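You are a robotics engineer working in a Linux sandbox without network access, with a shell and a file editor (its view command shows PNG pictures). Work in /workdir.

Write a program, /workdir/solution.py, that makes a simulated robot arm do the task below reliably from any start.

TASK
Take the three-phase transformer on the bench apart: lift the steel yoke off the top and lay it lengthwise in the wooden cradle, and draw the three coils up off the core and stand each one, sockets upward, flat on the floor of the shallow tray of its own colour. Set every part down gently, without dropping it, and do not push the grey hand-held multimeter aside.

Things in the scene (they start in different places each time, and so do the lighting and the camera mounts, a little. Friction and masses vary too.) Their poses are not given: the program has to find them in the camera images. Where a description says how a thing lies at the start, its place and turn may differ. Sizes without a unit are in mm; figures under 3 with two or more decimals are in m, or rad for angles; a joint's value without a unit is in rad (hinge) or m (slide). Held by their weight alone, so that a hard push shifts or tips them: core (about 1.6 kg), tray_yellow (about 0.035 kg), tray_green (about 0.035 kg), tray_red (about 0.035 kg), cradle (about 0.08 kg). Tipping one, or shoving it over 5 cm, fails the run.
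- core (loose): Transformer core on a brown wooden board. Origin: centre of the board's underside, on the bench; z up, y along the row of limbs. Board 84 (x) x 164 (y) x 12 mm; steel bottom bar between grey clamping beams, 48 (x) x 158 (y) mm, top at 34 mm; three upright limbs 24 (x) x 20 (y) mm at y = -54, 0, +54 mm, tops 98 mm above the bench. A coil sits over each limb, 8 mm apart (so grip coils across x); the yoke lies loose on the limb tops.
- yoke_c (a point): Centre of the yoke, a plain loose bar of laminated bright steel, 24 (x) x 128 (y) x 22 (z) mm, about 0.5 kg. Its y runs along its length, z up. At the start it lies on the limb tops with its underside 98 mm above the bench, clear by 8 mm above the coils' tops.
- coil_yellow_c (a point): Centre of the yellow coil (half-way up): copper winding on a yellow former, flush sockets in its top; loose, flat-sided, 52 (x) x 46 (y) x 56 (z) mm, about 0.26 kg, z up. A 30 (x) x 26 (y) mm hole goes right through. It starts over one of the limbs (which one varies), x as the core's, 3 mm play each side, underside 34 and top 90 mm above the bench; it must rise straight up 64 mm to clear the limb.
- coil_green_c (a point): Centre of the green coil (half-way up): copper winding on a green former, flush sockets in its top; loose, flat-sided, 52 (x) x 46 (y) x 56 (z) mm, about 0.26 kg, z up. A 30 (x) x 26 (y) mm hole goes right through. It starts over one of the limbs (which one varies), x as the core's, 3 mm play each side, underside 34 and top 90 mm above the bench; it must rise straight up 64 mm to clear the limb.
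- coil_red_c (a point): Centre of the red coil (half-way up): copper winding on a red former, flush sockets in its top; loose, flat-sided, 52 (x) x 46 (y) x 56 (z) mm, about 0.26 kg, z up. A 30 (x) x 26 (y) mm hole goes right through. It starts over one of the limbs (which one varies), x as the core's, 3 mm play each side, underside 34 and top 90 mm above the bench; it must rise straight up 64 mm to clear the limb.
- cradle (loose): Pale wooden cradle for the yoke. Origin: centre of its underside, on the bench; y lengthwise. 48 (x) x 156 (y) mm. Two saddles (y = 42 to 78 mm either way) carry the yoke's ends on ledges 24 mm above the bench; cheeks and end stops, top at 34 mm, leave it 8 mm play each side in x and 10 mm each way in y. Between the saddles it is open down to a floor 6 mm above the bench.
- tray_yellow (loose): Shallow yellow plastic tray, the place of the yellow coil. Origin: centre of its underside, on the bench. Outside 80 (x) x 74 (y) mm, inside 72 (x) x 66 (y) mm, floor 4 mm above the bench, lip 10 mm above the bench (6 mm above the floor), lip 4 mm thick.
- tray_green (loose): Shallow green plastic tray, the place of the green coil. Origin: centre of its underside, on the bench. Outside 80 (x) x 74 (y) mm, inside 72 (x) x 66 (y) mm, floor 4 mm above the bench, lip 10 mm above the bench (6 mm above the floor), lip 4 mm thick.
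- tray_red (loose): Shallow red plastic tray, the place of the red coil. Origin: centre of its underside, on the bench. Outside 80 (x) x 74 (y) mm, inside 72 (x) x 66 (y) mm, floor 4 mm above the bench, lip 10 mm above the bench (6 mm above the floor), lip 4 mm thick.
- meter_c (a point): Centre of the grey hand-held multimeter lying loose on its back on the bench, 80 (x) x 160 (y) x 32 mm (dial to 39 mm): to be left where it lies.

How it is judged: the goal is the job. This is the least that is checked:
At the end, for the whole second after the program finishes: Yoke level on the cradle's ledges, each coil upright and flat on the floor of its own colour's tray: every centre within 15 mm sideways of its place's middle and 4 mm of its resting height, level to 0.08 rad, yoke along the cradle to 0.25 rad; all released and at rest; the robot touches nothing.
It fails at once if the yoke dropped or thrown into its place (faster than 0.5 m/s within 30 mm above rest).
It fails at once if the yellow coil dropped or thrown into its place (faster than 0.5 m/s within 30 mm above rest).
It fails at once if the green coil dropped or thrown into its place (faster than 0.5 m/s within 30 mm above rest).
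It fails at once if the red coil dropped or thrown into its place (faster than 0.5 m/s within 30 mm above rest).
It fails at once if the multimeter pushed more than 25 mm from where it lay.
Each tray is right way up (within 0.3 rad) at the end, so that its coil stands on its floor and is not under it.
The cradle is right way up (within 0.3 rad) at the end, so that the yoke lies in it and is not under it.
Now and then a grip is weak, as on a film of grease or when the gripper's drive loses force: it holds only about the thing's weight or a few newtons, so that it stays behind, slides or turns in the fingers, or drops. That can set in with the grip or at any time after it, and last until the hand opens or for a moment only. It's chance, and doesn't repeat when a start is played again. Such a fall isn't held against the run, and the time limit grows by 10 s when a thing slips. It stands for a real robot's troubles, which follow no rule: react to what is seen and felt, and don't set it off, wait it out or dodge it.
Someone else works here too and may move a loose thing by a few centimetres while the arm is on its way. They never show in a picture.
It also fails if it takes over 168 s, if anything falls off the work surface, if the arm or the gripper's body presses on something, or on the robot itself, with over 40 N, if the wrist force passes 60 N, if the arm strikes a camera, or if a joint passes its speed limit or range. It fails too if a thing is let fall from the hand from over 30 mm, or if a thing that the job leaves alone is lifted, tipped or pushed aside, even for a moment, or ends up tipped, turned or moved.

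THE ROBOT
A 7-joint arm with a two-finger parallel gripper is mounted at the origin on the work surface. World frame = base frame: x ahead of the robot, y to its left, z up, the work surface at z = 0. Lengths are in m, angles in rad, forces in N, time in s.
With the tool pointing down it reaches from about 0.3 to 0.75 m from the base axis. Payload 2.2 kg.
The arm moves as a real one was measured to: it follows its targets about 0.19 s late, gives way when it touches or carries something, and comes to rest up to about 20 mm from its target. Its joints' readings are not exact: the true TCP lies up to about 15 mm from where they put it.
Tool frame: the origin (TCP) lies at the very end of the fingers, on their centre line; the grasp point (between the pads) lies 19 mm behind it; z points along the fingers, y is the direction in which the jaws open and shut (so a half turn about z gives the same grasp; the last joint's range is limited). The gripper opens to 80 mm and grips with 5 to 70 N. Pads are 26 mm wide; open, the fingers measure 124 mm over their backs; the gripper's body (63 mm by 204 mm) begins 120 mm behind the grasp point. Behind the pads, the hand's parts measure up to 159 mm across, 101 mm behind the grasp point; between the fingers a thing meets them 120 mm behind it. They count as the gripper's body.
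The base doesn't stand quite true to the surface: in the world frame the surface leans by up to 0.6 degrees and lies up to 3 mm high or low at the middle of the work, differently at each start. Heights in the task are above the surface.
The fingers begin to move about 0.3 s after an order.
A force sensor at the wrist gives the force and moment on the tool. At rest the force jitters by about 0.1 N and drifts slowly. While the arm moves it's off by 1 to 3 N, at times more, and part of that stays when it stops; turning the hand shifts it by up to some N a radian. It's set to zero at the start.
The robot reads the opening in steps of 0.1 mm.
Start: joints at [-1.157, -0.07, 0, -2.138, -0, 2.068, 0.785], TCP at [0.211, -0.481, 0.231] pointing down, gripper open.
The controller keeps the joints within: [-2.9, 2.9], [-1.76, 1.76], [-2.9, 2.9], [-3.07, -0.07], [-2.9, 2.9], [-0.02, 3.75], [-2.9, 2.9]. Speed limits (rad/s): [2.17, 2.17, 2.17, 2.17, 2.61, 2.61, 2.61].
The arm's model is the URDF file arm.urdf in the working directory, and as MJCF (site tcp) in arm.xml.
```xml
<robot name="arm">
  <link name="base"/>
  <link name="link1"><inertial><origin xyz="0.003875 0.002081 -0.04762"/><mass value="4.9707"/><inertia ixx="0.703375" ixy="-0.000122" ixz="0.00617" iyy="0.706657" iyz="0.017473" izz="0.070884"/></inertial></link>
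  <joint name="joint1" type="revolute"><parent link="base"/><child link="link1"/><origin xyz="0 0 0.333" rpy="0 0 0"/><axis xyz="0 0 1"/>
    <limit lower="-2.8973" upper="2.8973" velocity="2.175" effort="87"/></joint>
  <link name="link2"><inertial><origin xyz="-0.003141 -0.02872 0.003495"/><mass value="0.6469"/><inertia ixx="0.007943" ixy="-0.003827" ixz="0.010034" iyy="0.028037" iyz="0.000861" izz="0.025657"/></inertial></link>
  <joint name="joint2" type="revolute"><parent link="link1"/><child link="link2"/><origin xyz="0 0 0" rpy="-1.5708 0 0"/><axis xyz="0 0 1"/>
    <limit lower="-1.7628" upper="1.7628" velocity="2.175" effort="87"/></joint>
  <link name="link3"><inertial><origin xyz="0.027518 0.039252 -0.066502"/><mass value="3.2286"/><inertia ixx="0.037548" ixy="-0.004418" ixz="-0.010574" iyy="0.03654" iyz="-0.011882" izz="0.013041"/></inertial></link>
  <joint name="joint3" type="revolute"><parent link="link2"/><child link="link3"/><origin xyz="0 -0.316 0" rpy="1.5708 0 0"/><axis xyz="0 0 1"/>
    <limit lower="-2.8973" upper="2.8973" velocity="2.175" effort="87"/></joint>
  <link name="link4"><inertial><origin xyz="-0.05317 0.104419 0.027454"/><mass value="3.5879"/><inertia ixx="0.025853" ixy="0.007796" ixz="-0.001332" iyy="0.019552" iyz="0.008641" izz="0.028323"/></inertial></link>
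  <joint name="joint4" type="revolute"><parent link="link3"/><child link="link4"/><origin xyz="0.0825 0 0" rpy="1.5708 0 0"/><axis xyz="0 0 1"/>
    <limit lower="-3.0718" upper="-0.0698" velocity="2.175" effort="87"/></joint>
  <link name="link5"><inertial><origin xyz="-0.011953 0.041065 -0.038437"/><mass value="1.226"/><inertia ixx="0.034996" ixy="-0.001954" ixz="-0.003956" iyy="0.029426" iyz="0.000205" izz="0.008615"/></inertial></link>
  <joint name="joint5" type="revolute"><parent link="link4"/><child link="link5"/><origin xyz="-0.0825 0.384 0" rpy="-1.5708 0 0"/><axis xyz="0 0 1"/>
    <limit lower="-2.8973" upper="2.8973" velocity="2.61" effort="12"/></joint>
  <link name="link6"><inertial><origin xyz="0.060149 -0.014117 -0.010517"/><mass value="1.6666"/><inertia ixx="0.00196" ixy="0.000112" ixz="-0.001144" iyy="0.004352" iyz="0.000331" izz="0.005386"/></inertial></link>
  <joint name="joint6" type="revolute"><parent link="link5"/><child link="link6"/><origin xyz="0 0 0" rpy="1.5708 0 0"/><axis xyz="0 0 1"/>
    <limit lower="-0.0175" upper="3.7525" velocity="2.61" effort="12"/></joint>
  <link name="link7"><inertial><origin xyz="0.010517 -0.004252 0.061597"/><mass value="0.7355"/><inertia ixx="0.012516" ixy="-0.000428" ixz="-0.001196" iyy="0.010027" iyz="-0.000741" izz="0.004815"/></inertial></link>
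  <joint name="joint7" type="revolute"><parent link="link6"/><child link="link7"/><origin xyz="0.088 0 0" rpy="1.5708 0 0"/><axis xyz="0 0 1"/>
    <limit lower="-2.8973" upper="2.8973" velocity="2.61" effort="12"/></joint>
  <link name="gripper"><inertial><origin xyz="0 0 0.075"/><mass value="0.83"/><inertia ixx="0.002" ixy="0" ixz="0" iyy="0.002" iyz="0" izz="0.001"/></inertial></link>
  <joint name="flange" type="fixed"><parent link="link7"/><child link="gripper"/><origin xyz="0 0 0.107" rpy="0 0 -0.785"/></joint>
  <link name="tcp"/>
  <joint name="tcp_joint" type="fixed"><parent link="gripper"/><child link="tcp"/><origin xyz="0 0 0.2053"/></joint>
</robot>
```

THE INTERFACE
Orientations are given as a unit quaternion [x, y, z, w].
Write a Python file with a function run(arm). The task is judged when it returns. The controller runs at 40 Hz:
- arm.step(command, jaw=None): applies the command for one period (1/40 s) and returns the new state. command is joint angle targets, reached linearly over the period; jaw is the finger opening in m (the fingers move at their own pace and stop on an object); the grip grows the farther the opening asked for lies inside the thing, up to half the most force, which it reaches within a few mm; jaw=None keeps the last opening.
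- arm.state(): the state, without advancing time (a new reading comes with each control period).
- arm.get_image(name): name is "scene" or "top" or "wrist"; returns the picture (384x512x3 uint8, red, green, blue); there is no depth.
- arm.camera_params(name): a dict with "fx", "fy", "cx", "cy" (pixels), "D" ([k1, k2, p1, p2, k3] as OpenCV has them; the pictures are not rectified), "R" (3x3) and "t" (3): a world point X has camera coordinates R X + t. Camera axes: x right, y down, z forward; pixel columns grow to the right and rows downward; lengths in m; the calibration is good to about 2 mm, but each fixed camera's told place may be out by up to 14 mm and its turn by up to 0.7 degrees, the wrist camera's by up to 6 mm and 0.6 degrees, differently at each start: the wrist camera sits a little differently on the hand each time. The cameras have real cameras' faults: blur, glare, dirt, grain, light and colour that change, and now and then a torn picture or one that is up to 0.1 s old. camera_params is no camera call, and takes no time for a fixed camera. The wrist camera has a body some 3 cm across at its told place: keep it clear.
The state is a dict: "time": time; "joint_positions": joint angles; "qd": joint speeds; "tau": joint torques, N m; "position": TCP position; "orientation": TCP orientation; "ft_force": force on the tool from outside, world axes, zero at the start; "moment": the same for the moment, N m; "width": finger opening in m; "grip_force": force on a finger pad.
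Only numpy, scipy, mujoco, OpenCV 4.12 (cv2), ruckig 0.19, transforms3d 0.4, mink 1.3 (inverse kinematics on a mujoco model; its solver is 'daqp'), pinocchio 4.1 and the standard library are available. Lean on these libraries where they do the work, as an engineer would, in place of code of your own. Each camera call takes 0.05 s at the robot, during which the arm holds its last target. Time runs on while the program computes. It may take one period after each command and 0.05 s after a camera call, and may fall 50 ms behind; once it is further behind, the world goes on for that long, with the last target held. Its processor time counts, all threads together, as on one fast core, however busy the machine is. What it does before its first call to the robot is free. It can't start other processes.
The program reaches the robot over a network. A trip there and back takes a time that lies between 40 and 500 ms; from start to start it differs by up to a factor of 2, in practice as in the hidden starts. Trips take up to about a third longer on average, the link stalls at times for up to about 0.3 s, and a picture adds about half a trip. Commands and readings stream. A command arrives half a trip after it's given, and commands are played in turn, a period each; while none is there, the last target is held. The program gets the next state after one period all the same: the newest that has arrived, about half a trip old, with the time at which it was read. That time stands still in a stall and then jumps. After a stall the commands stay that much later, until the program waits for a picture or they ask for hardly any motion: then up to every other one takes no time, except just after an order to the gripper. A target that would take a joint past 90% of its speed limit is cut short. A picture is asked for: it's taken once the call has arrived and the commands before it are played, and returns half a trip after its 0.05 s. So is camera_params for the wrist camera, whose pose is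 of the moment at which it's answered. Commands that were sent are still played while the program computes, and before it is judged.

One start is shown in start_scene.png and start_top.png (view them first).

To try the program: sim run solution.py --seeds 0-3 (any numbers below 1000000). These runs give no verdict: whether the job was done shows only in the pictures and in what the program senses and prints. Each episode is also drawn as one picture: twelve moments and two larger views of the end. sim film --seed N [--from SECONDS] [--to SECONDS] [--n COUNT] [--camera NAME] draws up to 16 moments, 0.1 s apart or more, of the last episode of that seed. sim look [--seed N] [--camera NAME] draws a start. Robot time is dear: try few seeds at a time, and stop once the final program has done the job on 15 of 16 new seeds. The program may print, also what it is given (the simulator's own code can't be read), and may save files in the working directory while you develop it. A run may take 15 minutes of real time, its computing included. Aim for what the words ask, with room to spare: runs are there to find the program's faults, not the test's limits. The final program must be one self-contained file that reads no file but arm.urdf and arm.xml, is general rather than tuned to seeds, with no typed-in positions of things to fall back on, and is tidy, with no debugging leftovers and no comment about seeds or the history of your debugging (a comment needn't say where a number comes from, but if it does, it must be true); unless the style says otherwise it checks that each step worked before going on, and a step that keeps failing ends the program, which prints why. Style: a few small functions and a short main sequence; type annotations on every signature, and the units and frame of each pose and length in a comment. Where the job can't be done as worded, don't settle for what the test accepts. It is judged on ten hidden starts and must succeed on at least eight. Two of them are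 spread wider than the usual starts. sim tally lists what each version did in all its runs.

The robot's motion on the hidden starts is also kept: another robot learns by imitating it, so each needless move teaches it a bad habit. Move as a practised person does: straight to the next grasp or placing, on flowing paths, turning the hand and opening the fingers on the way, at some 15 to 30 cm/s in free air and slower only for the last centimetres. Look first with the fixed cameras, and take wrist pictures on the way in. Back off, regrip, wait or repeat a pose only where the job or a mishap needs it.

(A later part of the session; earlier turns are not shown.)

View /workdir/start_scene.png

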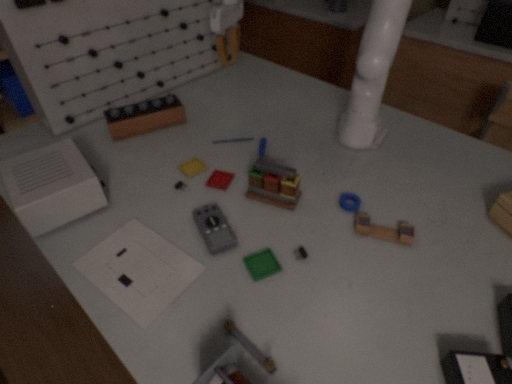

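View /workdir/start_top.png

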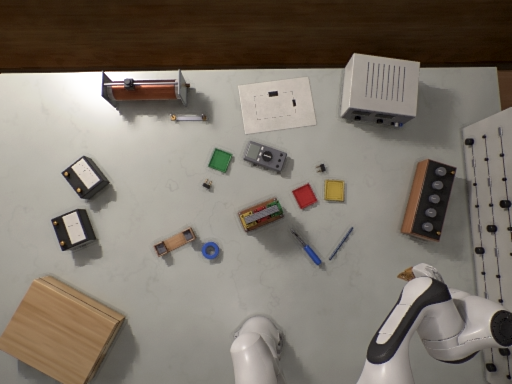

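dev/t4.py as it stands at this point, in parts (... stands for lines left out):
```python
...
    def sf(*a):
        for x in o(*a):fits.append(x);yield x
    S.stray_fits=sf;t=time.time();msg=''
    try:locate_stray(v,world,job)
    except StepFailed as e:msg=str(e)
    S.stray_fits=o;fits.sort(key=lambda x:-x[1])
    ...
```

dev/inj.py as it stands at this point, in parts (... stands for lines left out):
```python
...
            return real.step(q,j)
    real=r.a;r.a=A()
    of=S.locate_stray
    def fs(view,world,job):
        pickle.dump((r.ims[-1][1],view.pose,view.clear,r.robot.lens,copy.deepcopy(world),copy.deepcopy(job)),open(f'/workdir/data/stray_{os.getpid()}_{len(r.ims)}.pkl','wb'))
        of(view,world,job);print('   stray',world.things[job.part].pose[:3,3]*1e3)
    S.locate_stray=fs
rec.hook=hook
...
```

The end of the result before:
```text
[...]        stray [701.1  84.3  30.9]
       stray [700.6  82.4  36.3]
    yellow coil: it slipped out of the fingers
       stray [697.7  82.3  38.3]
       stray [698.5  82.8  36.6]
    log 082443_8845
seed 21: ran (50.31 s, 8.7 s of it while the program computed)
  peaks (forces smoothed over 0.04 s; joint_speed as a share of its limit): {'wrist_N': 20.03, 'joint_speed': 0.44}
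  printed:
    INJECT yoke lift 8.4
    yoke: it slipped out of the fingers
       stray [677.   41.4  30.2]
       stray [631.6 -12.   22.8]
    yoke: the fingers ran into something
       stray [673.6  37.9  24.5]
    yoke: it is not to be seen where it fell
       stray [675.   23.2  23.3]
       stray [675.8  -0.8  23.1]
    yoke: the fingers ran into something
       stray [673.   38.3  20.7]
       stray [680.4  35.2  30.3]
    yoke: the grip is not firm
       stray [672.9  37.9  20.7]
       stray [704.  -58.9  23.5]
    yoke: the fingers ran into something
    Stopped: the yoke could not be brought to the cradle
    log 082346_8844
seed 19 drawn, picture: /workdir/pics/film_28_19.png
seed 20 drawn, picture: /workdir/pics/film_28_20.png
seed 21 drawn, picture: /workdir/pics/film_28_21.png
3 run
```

```bash
cd /workdir; python dev/t4.py | cut -c1-200; python dev/grip.py data/r*.pkl;  python - <<'E'
import cv2,numpy as np
cv2.imwrite('dev/m2.png',np.vstack([cv2.imread(f'pics/film_28_{s}.png')[675:] for s in (19,20,21)]))
E
```

View /workdir/dev/m.png

View /workdir/dev/m2.png

```text
data/stray_8844_5.pkl 1.1  [([677.0, 41.0, 30.0], 1.0, 0.72), ([553.0, 71.0, 21.0], 1.0, 0.43), ([675.0, 11.0, 28.0], 1.0, 0.42), ([551.0, 55.0, 22.0], 1.0, 0.39)]
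data/stray_8844_6.pkl 1.4  [([632.0, -12.0, 23.0], 1.0, 0.56), ([697.0, -59.0, 24.0], 1.0, 0.53), ([675.0, -9.0, 23.0], 1.0, 0.52), ([676.0, 36.0, 25.0], 1.0, 0.51)]
data/stray_8844_7.pkl 0.9  [([674.0, 38.0, 24.0], 1.0, 0.67), ([756.0, -32.0, 26.0], 1.0, 0.53), ([670.0, -42.0, 24.0], 1.0, 0.45), ([648.0, -36.0, 87.0], 1.0, 0.44)]
data/stray_8844_8.pkl 0.9 it is not to be seen where it fell [([675.0, -6.0, 22.0], 1.0, 0.55), ([676.0, 2.0, 22.0], 1.0, 0.52), ([667.0, -108.0, 22.0], 1.0, 0.48), ([629.0, -24.0, 29.0], 1.0, 0.48)]
data/stray_8844_9.pkl 0.9  [([675.0, 23.0, 23.0], 1.0, 0.64), ([678.0, 37.0, 22.0], 1.0, 0.63), ([760.0, -35.0, 20.0], 1.0, 0.57), ([674.0, -3.0, 23.0], 1.0, 0.52)]
data/stray_8844_10.pkl 0.9  [([676.0, -1.0, 23.0], 1.0, 0.64), ([676.0, 36.0, 23.0], 1.0, 0.6), ([675.0, -19.0, 22.0], 1.0, 0.59), ([633.0, 12.0, 23.0], 1.0, 0.56)]
data/stray_8844_11.pkl 1.0  [([673.0, 38.0, 21.0], 1.0, 0.67), ([697.0, -32.0, 26.0], 1.0, 0.52), ([667.0, -4.0, 22.0], 1.0, 0.49), ([676.0, 64.0, 21.0], 1.0, 0.49)]
data/stray_8844_12.pkl 0.9  [([680.0, 35.0, 30.0], 1.0, 0.62), ([634.0, 14.0, 23.0], 1.0, 0.59), ([632.0, -1.0, 22.0], 1.0, 0.54), ([698.0, -59.0, 24.0], 1.0, 0.44)]
data/stray_8844_13.pkl 0.9  [([673.0, 38.0, 21.0], 1.0, 0.69), ([695.0, 29.0, 17.0], 1.0, 0.63), ([629.0, 3.0, 25.0], 1.0, 0.47), ([700.0, -48.0, 19.0], 1.0, 0.4)]
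data/stray_8844_14.pkl 0.9  [([704.0, -59.0, 23.0], 1.0, 0.76), ([680.0, 35.0, 29.0], 1.0, 0.6), ([631.0, -3.0, 22.0], 1.0, 0.56), ([696.0, 30.0, 19.0], 1.0, 0.47)]
data/stray_8845_5.pkl 1.0  [([462.0, 98.0, 111.0], 1.0, 0.81), ([463.0, 85.0, 111.0], 1.0, 0.77), ([466.0, 56.0, 112.0], 1.0, 0.75), ([470.0, -2.0, 113.0], 1.0, 0.45)]
data/stray_8845_6.pkl 1.1  [([469.0, 52.0, 111.0], 1.0, 0.8), ([468.0, 64.0, 113.0], 1.0, 0.78), ([471.0, 32.0, 109.0], 1.0, 0.66), ([465.0, 80.0, 83.0], 1.0, 0.46)]
data/stray_8845_17.pkl 1.4  [([701.0, 84.0, 31.0], 1.0, 0.93), ([478.0, 101.0, 24.0], 0.0, 0.38), ([479.0, 103.0, 25.0], -0.0, 0.35), ([482.0, 2.0, 33.0], -0.0, 0.34)]
data/stray_8845_18.pkl 1.7  [([701.0, 82.0, 36.0], 1.0, 0.89), ([693.0, 42.0, 32.0], 1.0, 0.61), ([594.0, 208.0, 58.0], 1.0, 0.57), ([690.0, 45.0, 31.0], 1.0, 0.5)]
data/stray_8845_19.pkl 1.3  [([698.0, 82.0, 38.0], 1.0, 0.97), ([696.0, 82.0, 27.0], -0.0, 0.74), ([696.0, 77.0, 40.0], -0.0, 0.62), ([692.0, 43.0, 30.0], 1.0, 0.58)]
data/stray_8845_20.pkl 1.7  [([698.0, 83.0, 37.0], 1.0, 0.94), ([695.0, 77.0, 20.0], 0.0, 0.47), ([710.0, 112.0, 23.0], 1.0, 0.45), ([696.0, 79.0, 24.0], 0.0, 0.44)]
data/stray_8846_16.pkl 1.8 it is not to be seen where it fell [([549.0, 130.0, 64.0], 1.0, 0.54), ([545.0, 142.0, 30.0], -0.0, 0.52), ([545.0, 140.0, 30.0], -0.0, 0.48), ([525.0, 60.0, 93.0], 1.0, 0.4
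data/stray_8846_17.pkl 1.6  [([549.0, 130.0, 68.0], 1.0, 0.59), ([664.0, 203.0, 36.0], 1.0, 0.59), ([660.0, 194.0, 64.0], 1.0, 0.46), ([543.0, 131.0, 28.0], -0.0, 0.43)]
data/stray_8846_18.pkl 1.8  [([556.0, 161.0, 145.0], 1.0, 0.77), ([552.0, 141.0, 141.0], 1.0, 0.61), ([550.0, 130.0, 140.0], 1.0, 0.58), ([705.0, 109.0, 52.0], 1.0, 0.43)]
data/stray_8846_19.pkl 2.1  [([531.0, 157.0, 147.0], 1.0, 0.84), ([718.0, 97.0, 33.0], -0.0, 0.81), ([528.0, 156.0, 106.0], 1.0, 0.77), ([537.0, 155.0, 107.0], 1.0, 0.74)]
data/stray_8846_20.pkl 1.6  [([419.0, 227.0, 31.0], 1.0, 0.78), ([421.0, 227.0, 61.0], 1.0, 0.71), ([512.0, 158.0, 35.0], 1.0, 0.69), ([526.0, 159.0, 61.0], 1.0, 0.67)]
a/r082346_8844.pkl [t0=8.4 w=22 onset+0.82 for 0.82s of 1.6 min 0]
a/r082437_8846.pkl [t0=17.2 w=51 onset+0.59 for 0.88s of 1.5 min 0] [t0=31.0 w=50 onset+0.55 for 1.07s of 1.6 min 0] [t0=45.8 w=50 onset+1.20 for 0.75s of 1.9 min 0]
a/r082443_8845.pkl [t0=7.2 w=22 onset+0.51 for 1.02s of 1.5 min 0] [t0=25.8 w=51 onset+0.74 for 0.90s of 1.6 min 0] [t0=49.2 w=50 onset+1.30 for 0.75s of 2.0 min 0] [t0=59.6 w=50 onset+0.17 for 0.82s of 1.0 min 0]
```

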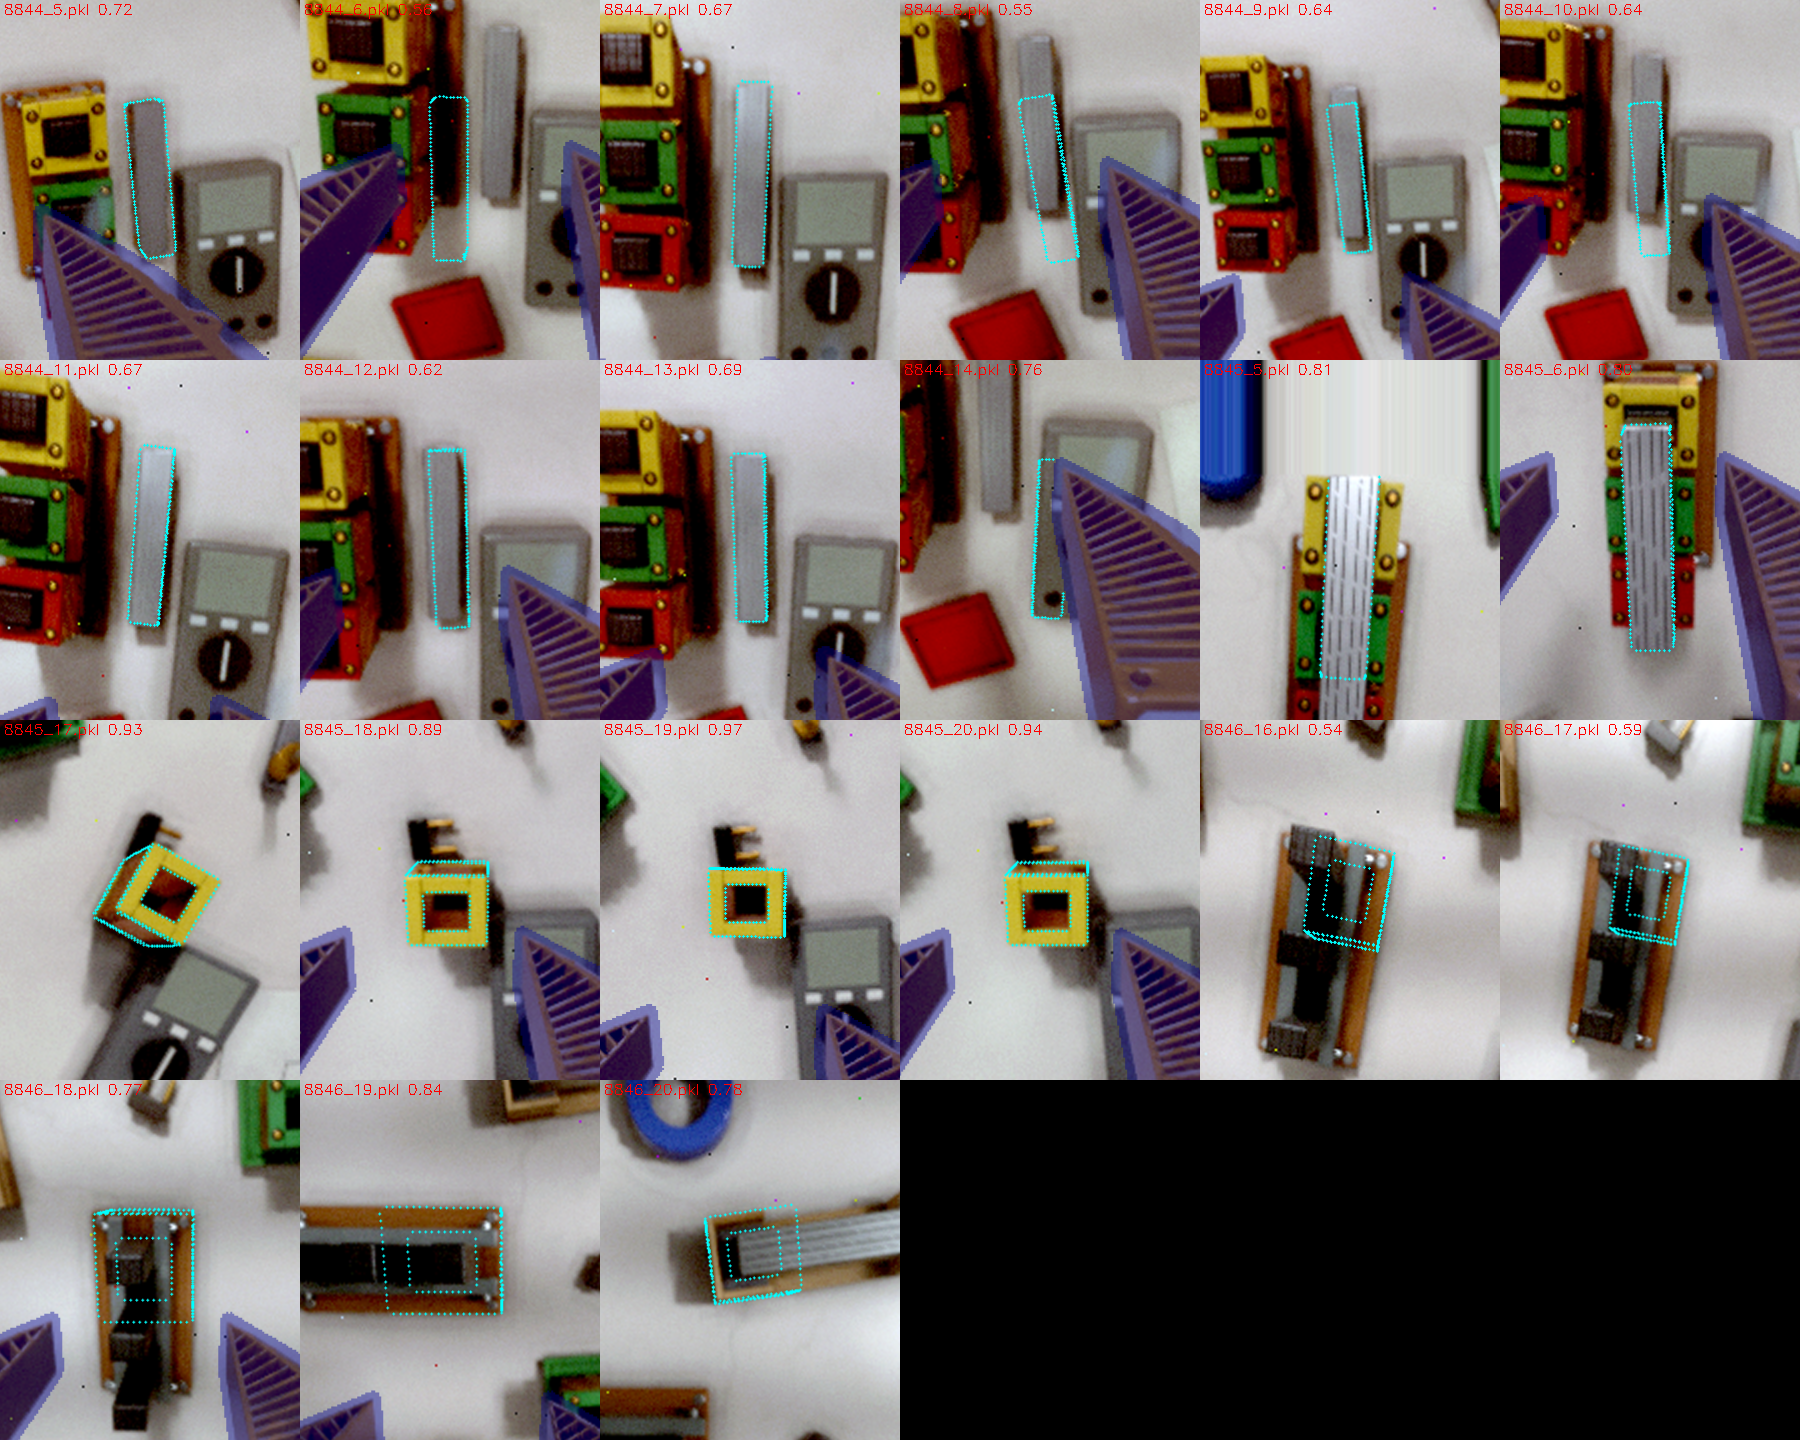

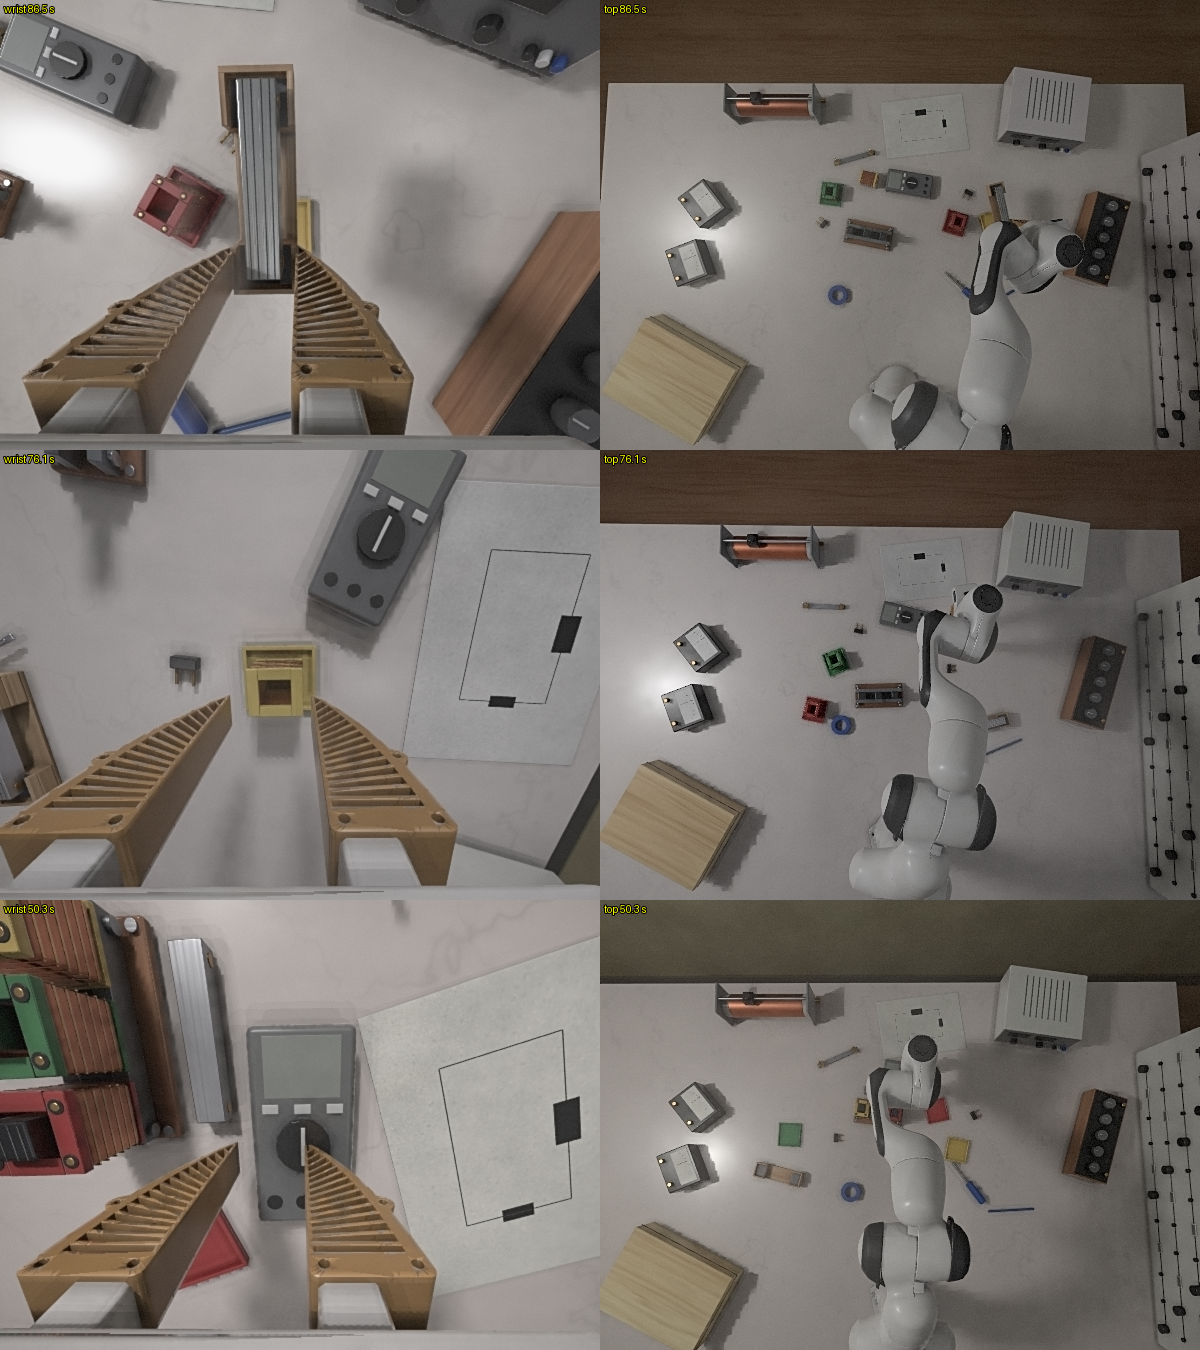

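```bash
cd /workdir; python - <<'E'
s=open('solution.py').read()
def sub(a,b,new):
    global s
    i=s.index(a);j=s.index(b,i) if b else len(s);s=s[:i]+new+s[j:]
def rep(a,b):
    global s
    assert a in s,a
    s=s.replace(a,b)
rep('''

# ---------------------------------------------------------------- vision''','''

def make_meter() -> Thing:
    return build("multimeter", (0, 0, 0), (0, 0, 0, 32, 80, 160, STEEL))


# ---------------------------------------------------------------- vision''')
rep("[[make_cradle()]]]","[[make_cradle()]], [[make_meter()]]]")
rep('''        wanted = [models for models in wanted if models[0][0].name not in world.things]
''','''        settled = [*world.things, "multimeter"]  # which only matters if a part falls beside it
        wanted = [models for models in wanted if models[0][0].name not in settled]
''')
sub("def plausible(","def locate_held(",'''def plausible(view: View, part: Thing, others: Sequence[Thing], bench: float) -> bool:
    """Whether a fallen part could lie there: within reach, held up by something, and a better
    explanation of the colours there than the other things alone."""
    points = apply(part.pose, CUBE_GRID * part.size())
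    pixels = view.project(points[None])
    seen = (sample(view.features, pixels) * sample(view.clear, pixels)[..., None]).ravel()

    def unexplained(group: Sequence[Thing]) -> float:
        drawn = colour_features(raycast(group, view.pose[:3, 3], points)[1]).ravel()
        return seen @ seen - max(seen @ drawn, 0) ** 2 / (drawn @ drawn + 1e-9)

    held_up = part.corners()[:, 2].min() < height_under(others, points, bench) + 0.015
    return bool(held_up and 0.25 < np.linalg.norm(part.pose[:2, 3]) < 0.8
                and unexplained([part]) < 0.75 * unexplained(others))


def stray_fits(view: View, guesses: Sequence[list[Thing]], radius: float,
               others: Sequence[Thing], bench: float) -> Iterator[tuple[Thing, float]]:
    """Fits of a fallen part within `radius` (m) of the guesses, with their share of edges found."""
    matches = search(view, guesses, radius, 0.003, 30, outline_match)
    for part in [part for (part,), _ in matches if plausible(view, part, others, bench)][:8]:
        for _ in range(2):
            (part,), found = refine(view, [part], FALLEN, others)
        shown = len(visible_edges(view, part, [part, *others]))
        whole = visible_edges(replace(view, clear=np.ones_like(view.clear)), part, [part])
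        yield part, found * np.sqrt(min(shown / max(len(whole), 1), 1))


def locate_stray(view: View, world: World, job: Job, radius: float) -> None:
    """Find a part within `radius` (m) of where it was lost: on the bench or on other things."""
    with suppress(NotSeen):  # the fall may have shoved its place
        world.update(locate(view, turned([world.things[job.place]], TURNS), 0.1))
    part, others, bench = world.things[job.part], world.besides(job.part), world.bench()
    stances = [((0, 0, 0), rise) for rise in (0.003, 0.03, 0.065, 0.095)]  # rad, m above the bench
    if job.part != "yoke":
        stances += [((np.pi / 2, 0, 0), -0.003), ((0, np.pi / 2, 0), 0.0)]
    poses = [make_pose((*job.lost_at[:2], bench + part.size()[2] / 2 + rise), tilt)
             for tilt, rise in stances]
    fits = [fit for pose in poses for fit in stray_fits(
        view, turned([replace(part, pose=pose)], ALL_TURNS), radius, others, bench)]
    part, found = max(fits, key=lambda fit: fit[1], default=(part, 0.0))
    if found < 0.55:
        raise NotSeen("it is not to be seen where it fell")
    job.lost_at = part.pose[:3, 3]
    world.update([part])


def sockets_up(view: View, coil: Thing) -> bool:
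    """Whether a coil stands upright, with sockets breaking the colour of its upper corners."""
    def roughness(x: float, y: float) -> float:
        patch = plane_grid(np.array([x, y, 0.028]), np.array([3, 3]), 0.0012)
        return sample(view.features, view.project(apply(coil.pose, patch))).std((0, 1)).sum()

    corners = [roughness(0.02 * x, 0.017 * y) for x, y in product((-1, 1), repeat=2)]
    sides = [roughness(x, y) for x, y in ((0.0205, 0), (-0.0205, 0), (0, 0.018), (0, -0.018))]
    return bool(coil.pose[2, 2] > 0.7 and np.median(corners) > 1.5 * np.median(sides))


''')
rep('CORNERS = np.array(list(product((-1, 1), repeat=3)), float)\n','CORNERS = np.array(list(product((-1, 1), repeat=3)), float)\nCUBE_GRID = np.array(list(product(np.linspace(-0.42, 0.42, 5), repeat=3)))  # within a unit cube\n')
sub("    behind = job.lost_at","def grasp(",'''    behind = job.lost_at[:2] - 0.04 * np.array([np.cos(yaw), np.sin(yaw)])  # clear of the fingers
    locate_stray(look_from(robot, np.array([*behind, height + 0.07, yaw, 0.0])), world, job, 0.18)
    view = look_from(robot, at_height(grasp_hand(world, job, yaw), height))
    locate_stray(view, world, job, 0.012)
    if job.part != "yoke" and not sockets_up(view, world.things[job.part]):
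        raise StepFailed("it has toppled over, and this program cannot stand it up again")


''')
rep('''    def directions(features: Array, faint: float) -> Array:''','''    def directions(features: Array) -> Array:''')
rep("+ faint ** 2)","+ 0.05 ** 2)");rep("directions(drawn, 0.05)","directions(drawn)");rep("directions(seen, 0.05)","directions(seen)")
rep('''"""Rows of (point, direction, expected feature step) on its visible colour edges; world frame."""''','''"""Rows of (point, direction, expected feature step) on its visible edges; m, world frame."""''')
rep('''def fit_edges(view: View, edges: Array, modes: Array, radii: Sequence[float]) -> tuple[Array, Array]:''','''def fit_edges(view: View, edges: Array, modes: Array,
              radii: Sequence[float]) -> tuple[Array, Array]:''')
rep('''           axes: Array = np.eye(3), radii: Sequence[float] = (5, 3, 2)) -> tuple[list[Thing], float]:''','''           axes: Array = np.eye(3),
           radii: Sequence[float] = (5, 3, 2)) -> tuple[list[Thing], float]:''')
rep("slopes = ((view.project(edges[:, :3] + modes) - view.project(edges[:, :3] - modes)) / 2)","slopes = (view.project(edges[:, :3] + modes) - view.project(edges[:, :3] - modes)) / 2")
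rep("        for _ in range(6):\n            trust","        for _ in range(6):  # least squares, reweighted against points that found a wrong edge\n            trust")
rep("sigma = np.array([0.008, 0.008, 0.008, 0.01, 0.01, 0.015])","sigma = np.array([0.008, 0.008, 0.008, 0.01, 0.01, 0.015])  # m, rad, camera axes")
open('solution.py','w').write(s)
s=open('dev/t4.py').read().replace("locate_stray(v,world,job)","locate_stray(v,world,job,.18)").replace("    if fits:L","    if 'coil' in job.part and not msg:print('      sockets',sockets_up(v,world.things[job.part]))\n    if fits:L")
s=s.replace("    fits=[];","""    try:world.update(locate(v,turned(moved([make_meter()],(.7,0,world.bench())),ALL_TURNS),.15))
    except NotSeen:pass
    fits=[];""")
open('dev/t4.py','w').write(s)
s=open('dev/inj.py').read().replace("fs(view,world,job)","fs(view,world,job,rad)").replace("of(view,world,job)","of(view,world,job,rad)");open('dev/inj.py','w').write(s)
E
cp data/old/stray_{15404,15405,837,839}* data/old/stray_1540[12]_[67]* data/old/stray_835_[56]* data/; export OMP_NUM_THREADS=1 OPENBLAS_NUM_THREADS=1; python dev/t4.py | cut -c1-150
cat > dev/t7.py <<'E'
from vis import *
for f in sorted(glob.glob('data/old/r081[01]*.pkl')):
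    steps,ims,fits,mount,lens=pickle.load(open(f,'rb'));o=[]
    for i,pose,K,cl,g,q,pr in fits:
        if len(g)==1 and 'coil' in g[0][0] and ims[i][2]['width']>.075:o.append(int(sockets_up(make_view(ims[i][1],lens,pose),Thing(*g[0]))))
    class A:
        def fixed_view(s,n):r=[x for x in ims if x[0]==n][0];return make_view(r[1],r[4],camera_pose(r[4]))
    t=time.time();w=survey(A());m=w.things.get('multimeter');print(o,m and (m.pose[:2,3],round(yaw_of(m.pose),2)),time.time()-t)
E
python dev/t7.py
```

View /workdir/dev/m.png

```text
data/stray_835_5.pkl 1.0 it is not to be seen where it fell [([650.0, -16.0, 16.0], 1.0, 0.46), ([651.0, -36.0, 16.0], 1.0, 0.46), ([500.0, -64.0, 11.
data/stray_835_6.pkl 1.6 it is not to be seen where it fell [([503.0, -56.0, 12.0], 1.0, 0.51), ([653.0, -27.0, 18.0], 1.0, 0.5), ([653.0, -9.0, 15.0]
data/stray_837_5.pkl 1.4  [([517.0, 93.0, 111.0], 1.0, 0.57), ([379.0, 330.0, 18.0], 1.0, 0.53), ([383.0, 319.0, 19.0], 1.0, 0.42), ([525.0, 27.0, 47.
data/stray_837_6.pkl 1.4  [([510.0, 100.0, 117.0], 1.0, 0.85), ([473.0, 24.0, 18.0], 1.0, 0.62), ([481.0, 46.0, 45.0], 1.0, 0.52), ([675.0, 22.0, 55.0
data/stray_839_5.pkl 1.1  [([545.0, 115.0, 113.0], 1.0, 0.59), ([535.0, 89.0, 84.0], 1.0, 0.32), ([542.0, 74.0, 21.0], 1.0, 0.0), ([551.0, 89.0, 21.0]
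data/stray_839_6.pkl 1.0  [([537.0, 121.0, 111.0], 1.0, 0.7), ([590.0, 98.0, 21.0], 1.0, 0.6), ([524.0, 98.0, 106.0], 1.0, 0.46), ([523.0, 104.0, 85.0
data/stray_8844_5.pkl 0.8  [([676.0, 41.0, 25.0], 1.0, 0.86), ([674.0, 11.0, 24.0], 1.0, 0.52), ([553.0, 71.0, 21.0], 1.0, 0.43), ([556.0, 91.0, 21.0]
data/stray_8844_6.pkl 1.2  [([636.0, 33.0, 20.0], 1.0, 0.64), ([634.0, 15.0, 23.0], 1.0, 0.6), ([632.0, -12.0, 23.0], 1.0, 0.56), ([677.0, 36.0, 26.0]
data/stray_8844_7.pkl 1.1  [([674.0, 38.0, 24.0], 1.0, 0.67), ([628.0, -11.0, 51.0], 1.0, 0.58), ([626.0, -9.0, 24.0], 1.0, 0.47), ([757.0, -31.0, 23.
data/stray_8844_8.pkl 1.0  [([633.0, 15.0, 22.0], 1.0, 0.55), ([633.0, 34.0, 21.0], 1.0, 0.53), ([678.0, 35.0, 28.0], 1.0, 0.48), ([629.0, -24.0, 29.0
data/stray_8844_9.pkl 1.0  [([675.0, 23.0, 23.0], 1.0, 0.64), ([678.0, 37.0, 22.0], 1.0, 0.63), ([699.0, 28.0, 50.0], 1.0, 0.49), ([698.0, -32.0, 21.0
data/stray_8844_10.pkl 0.9  [([676.0, -1.0, 23.0], 1.0, 0.64), ([676.0, 36.0, 23.0], 1.0, 0.6), ([675.0, -19.0, 22.0], 1.0, 0.59), ([633.0, 12.0, 23.0
data/stray_8844_11.pkl 1.0  [([673.0, 38.0, 21.0], 1.0, 0.67), ([630.0, 29.0, 20.0], 1.0, 0.52), ([667.0, -4.0, 22.0], 1.0, 0.49), ([676.0, 64.0, 21.0
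data/stray_8844_12.pkl 1.0  [([680.0, 35.0, 30.0], 1.0, 0.62), ([634.0, 14.0, 23.0], 1.0, 0.59), ([635.0, 34.0, 22.0], 1.0, 0.58), ([632.0, -1.0, 22.0
data/stray_8844_13.pkl 1.0  [([673.0, 38.0, 21.0], 1.0, 0.69), ([626.0, -38.0, 25.0], 1.0, 0.54), ([697.0, 30.0, 22.0], 1.0, 0.5), ([629.0, -18.0, 23.
data/stray_8844_14.pkl 0.9  [([680.0, 35.0, 29.0], 1.0, 0.6), ([633.0, 14.0, 23.0], 1.0, 0.57), ([631.0, -3.0, 22.0], 1.0, 0.56), ([635.0, 35.0, 21.0]
data/stray_8845_5.pkl 0.9 it is not to be seen where it fell [([470.0, -2.0, 113.0], 1.0, 0.45), ([466.0, 43.0, 79.0], 1.0, 0.33), ([470.0, -22.0, 114
data/stray_8845_6.pkl 1.0  [([469.0, 52.0, 111.0], 1.0, 0.8), ([471.0, 32.0, 109.0], 1.0, 0.66), ([475.0, -9.0, 111.0], 1.0, 0.42), ([466.0, -32.0, 20
data/stray_8845_17.pkl 1.2  [([701.0, 84.0, 30.0], 1.0, 0.93), ([709.0, 87.0, 22.0], -0.0, 0.37), ([723.0, 32.0, 34.0], -0.0, 0.36), ([707.0, 93.0, 29
      sockets False
data/stray_8845_18.pkl 1.2  [([701.0, 82.0, 36.0], 1.0, 0.89), ([693.0, 42.0, 32.0], 1.0, 0.61), ([690.0, 45.0, 31.0], 1.0, 0.5), ([711.0, 113.0, 30.0
      sockets False
data/stray_8845_19.pkl 1.3  [([698.0, 82.0, 38.0], 1.0, 0.97), ([696.0, 82.0, 27.0], -0.0, 0.74), ([696.0, 77.0, 40.0], -0.0, 0.62), ([692.0, 44.0, 31
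      sockets False
data/stray_8845_20.pkl 1.4  [([698.0, 83.0, 37.0], 1.0, 0.94), ([695.0, 77.0, 20.0], 0.0, 0.47), ([710.0, 112.0, 23.0], 1.0, 0.45), ([696.0, 79.0, 24.
      sockets False
data/stray_8846_16.pkl 1.3  [([722.0, 100.0, 21.0], 0.0, 0.86), ([724.0, 99.0, 24.0], -0.0, 0.83), ([722.0, 102.0, 37.0], 1.0, 0.55), ([427.0, 216.0, 
      sockets False
data/stray_8846_17.pkl 1.3  [([722.0, 99.0, 19.0], 0.0, 0.87), ([724.0, 98.0, 23.0], -0.0, 0.84), ([717.0, 92.0, 43.0], 1.0, 0.7), ([710.0, 54.0, 46.0
      sockets False
data/stray_8846_18.pkl 1.2 it is not to be seen where it fell [([725.0, 89.0, 34.0], -0.0, 0.47), ([718.0, 55.0, 35.0], 1.0, 0.35), ([717.0, 98.0, 46.
data/stray_8846_19.pkl 1.4  [([726.0, 94.0, 22.0], -0.0, 0.89), ([728.0, 94.0, 23.0], -0.0, 0.87), ([719.0, 97.0, 31.0], -0.0, 0.82), ([720.0, 97.0, 2
      sockets False
data/stray_8846_20.pkl 1.6  [([720.0, 99.0, 31.0], -0.0, 0.76), ([718.0, 100.0, 33.0], 0.0, 0.74), ([718.0, 105.0, 47.0], 1.0, 0.62), ([709.0, 154.0, 
      sockets False
data/stray_15401_6.pkl 1.0  [([342.0, 397.0, 49.0], 1.0, 0.69), ([331.0, 421.0, 50.0], 1.0, 0.61), ([341.0, 393.0, 25.0], 1.0, 0.57), ([335.0, 407.0, 
data/stray_15401_7.pkl 1.0  [([342.0, 396.0, 51.0], 1.0, 0.84), ([345.0, 386.0, 30.0], 1.0, 0.72), ([352.0, 373.0, 49.0], 1.0, 0.63), ([356.0, 365.0, 
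data/stray_15402_6.pkl 1.0  [([650.0, -292.0, 48.0], 1.0, 0.67), ([649.0, -293.0, 24.0], 1.0, 0.63), ([656.0, -269.0, 25.0], 1.0, 0.63), ([657.0, -271
data/stray_15402_7.pkl 1.1  [([665.0, -295.0, 49.0], 1.0, 0.93), ([669.0, -283.0, 48.0], 1.0, 0.86), ([662.0, -303.0, 43.0], 1.0, 0.82), ([661.0, -307
data/stray_15404_5.pkl 0.9  [([432.0, -253.0, 16.0], 1.0, 0.89), ([395.0, -214.0, 27.0], 1.0, 0.48), ([436.0, -282.0, 17.0], 1.0, 0.45), ([388.0, -272
data/stray_15404_10.pkl 1.7  [([455.0, -209.0, 16.0], -0.0, 0.99), ([455.0, -208.0, 15.0], -0.0, 0.98), ([458.0, -206.0, 19.0], -0.0, 0.84), ([453.0, 
      sockets False
data/stray_15405_5.pkl 1.4  [([594.0, -257.0, 19.0], 1.0, 0.68), ([594.0, -240.0, 21.0], 1.0, 0.65), ([554.0, -284.0, 21.0], 1.0, 0.45), ([579.0, -313
data/stray_15405_9.pkl 0.8  [([478.0, -414.0, 16.0], 1.0, 0.59), ([330.0, -386.0, 14.0], 1.0, 0.4), ([494.0, -462.0, 19.0], 1.0, 0.36), ([439.0, -447.
data/stray_15405_10.pkl 0.8  [([479.0, -415.0, 16.0], 1.0, 0.61), ([330.0, -386.0, 14.0], 1.0, 0.4), ([438.0, -447.0, 23.0], 1.0, 0.36), ([493.0, -462
data/stray_15405_11.pkl 0.9  [([480.0, -415.0, 16.0], 1.0, 0.62), ([330.0, -386.0, 14.0], 1.0, 0.39), ([440.0, -446.0, 26.0], 1.0, 0.37), ([488.0, -45
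[1, 1, 1] (array([0.748, 0.06 ]), 0.0) 2.052013874053955
[1, 1, 1] (array([0.69 , 0.012]), 0.1) 1.735769271850586
[1, 1, 1] (array([ 0.682, -0.034]), 0.1) 1.7697803974151611
[1, 1, 1] (array([ 0.732, -0.072]), 0.0) 1.786771297454834
[1, 1, 1] (array([0.676, 0.06 ]), -0.1) 2.0015180110931396
[1, 1, 1] (array([ 0.678, -0.022]), -0.41) 1.7652299404144287
[1, 1, 0, 0, 0, 0, 0, 0, 1, 1, 1] (array([0.672, 0.034]), 0.0) 1.9365296363830566
[1, 1, 1] (array([ 0.704, -0.01 ]), 0.0) 2.288203239440918
```

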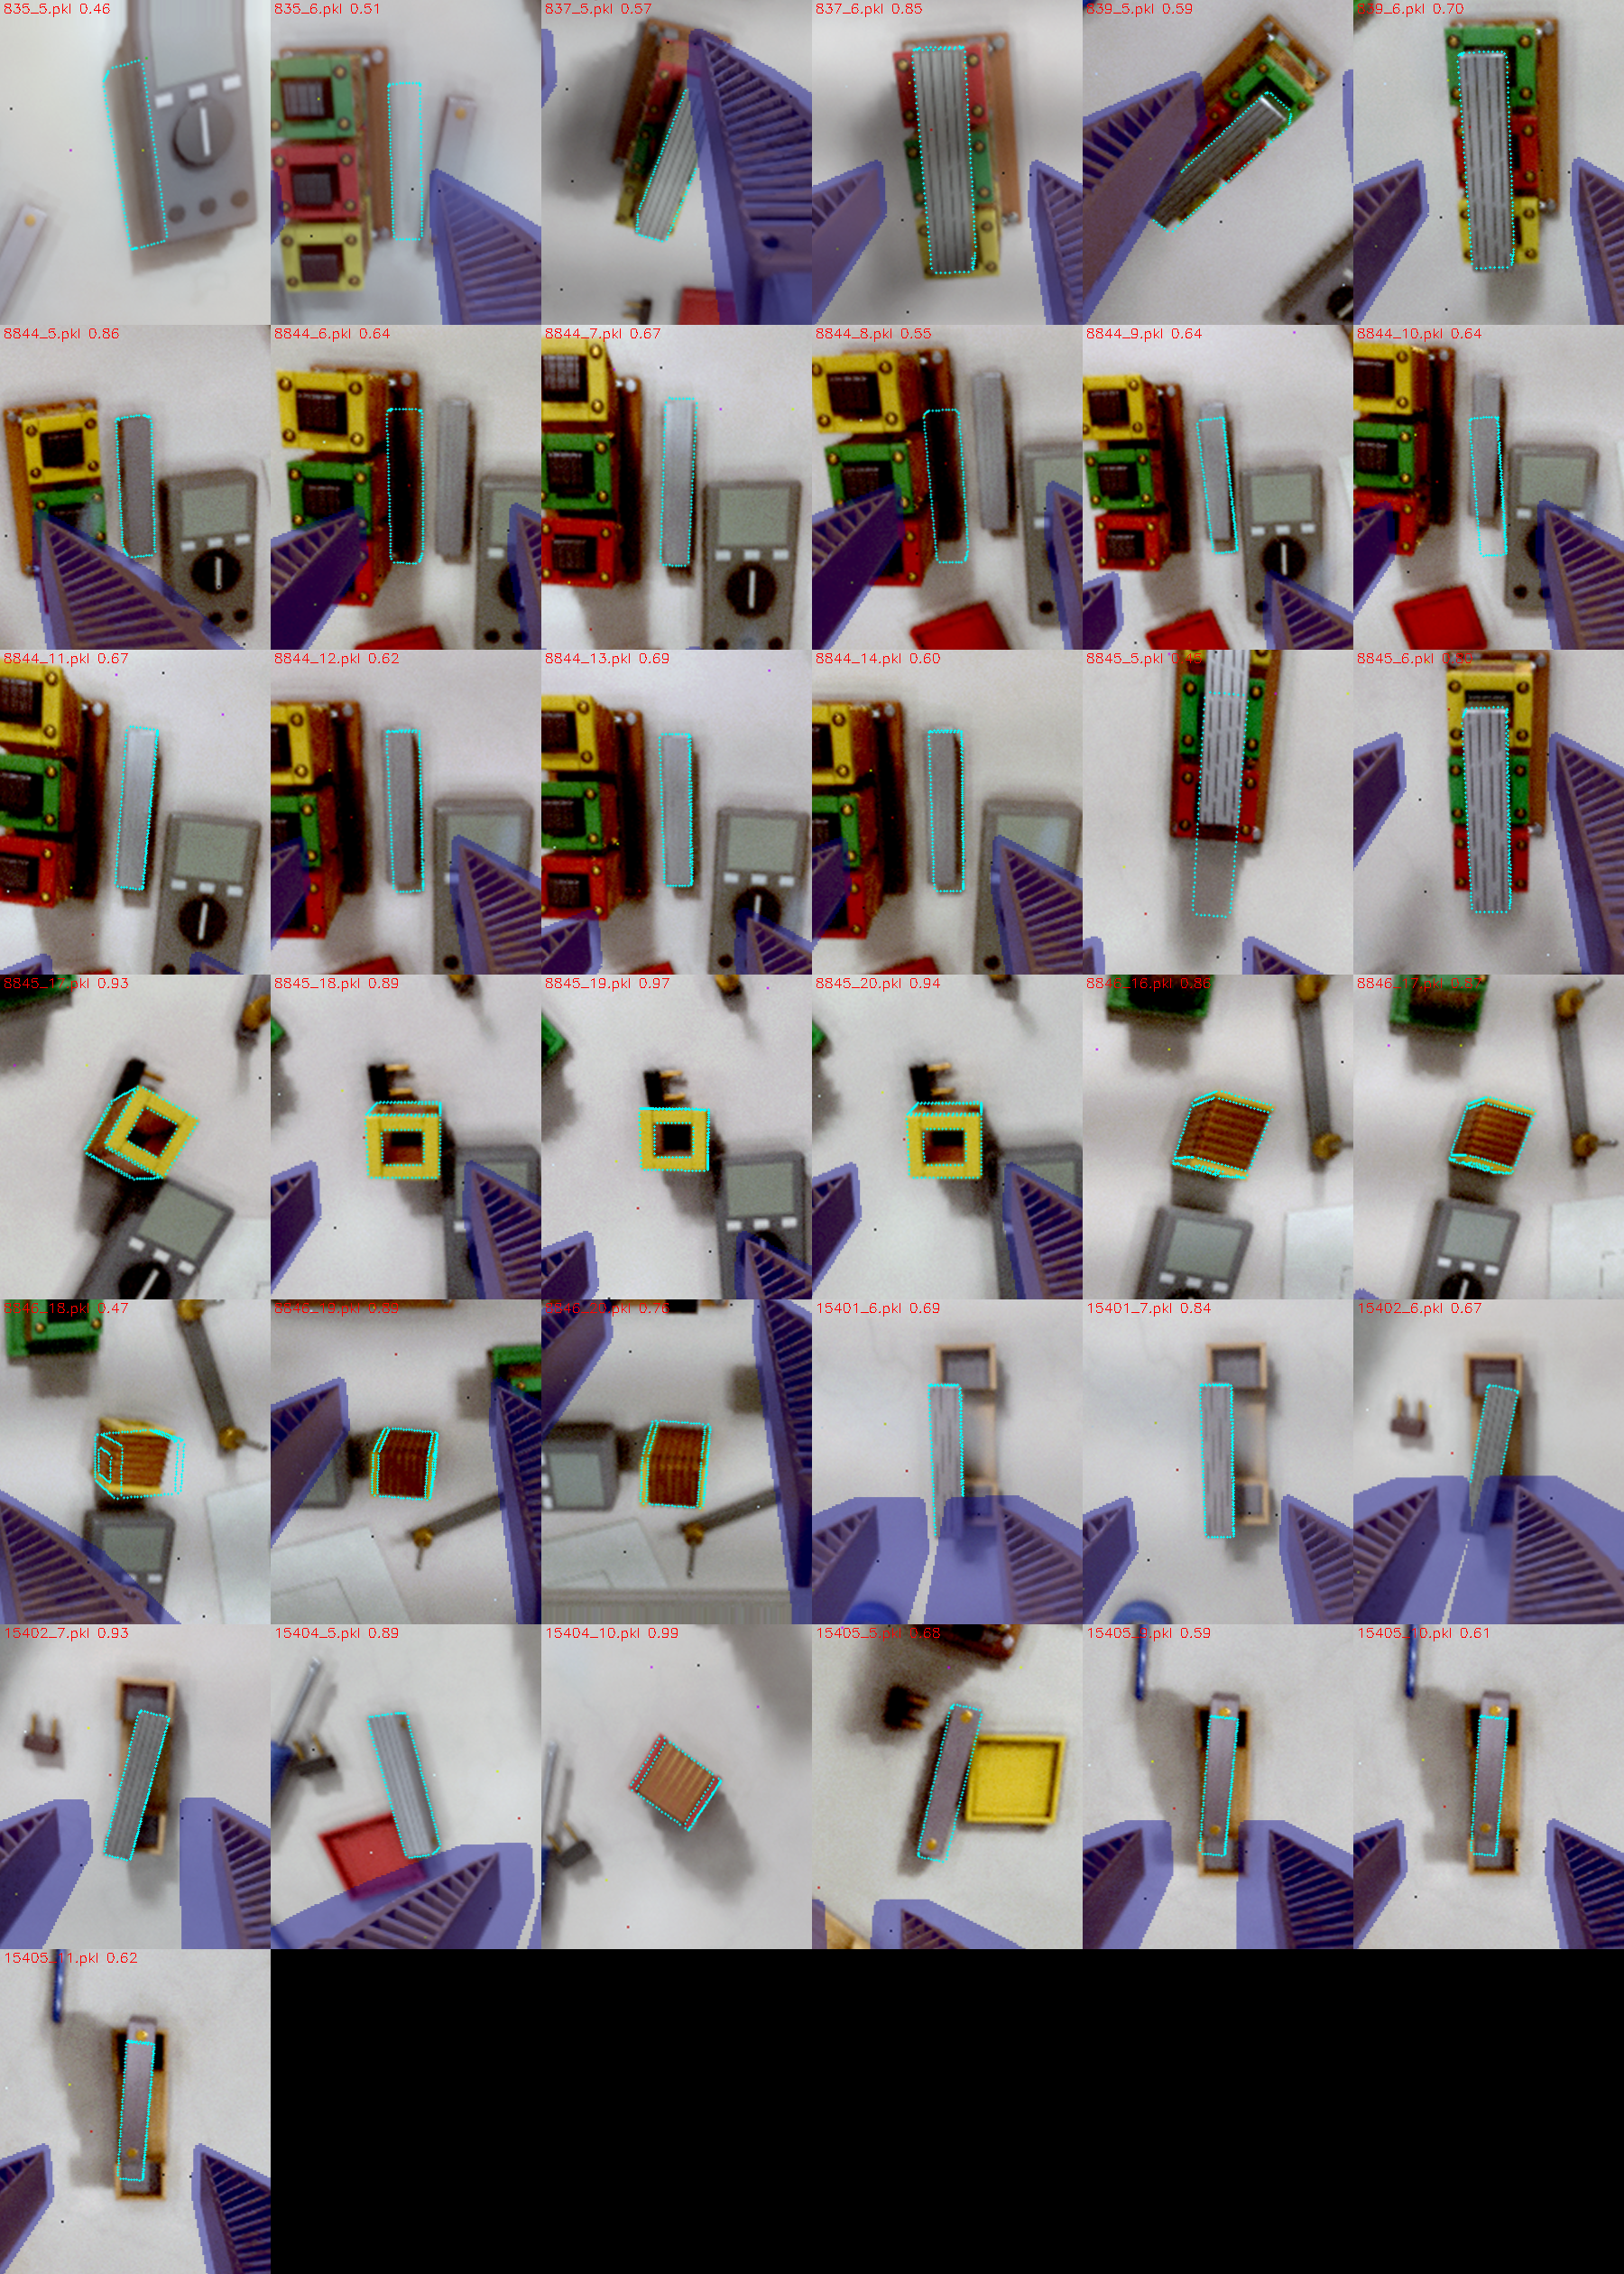

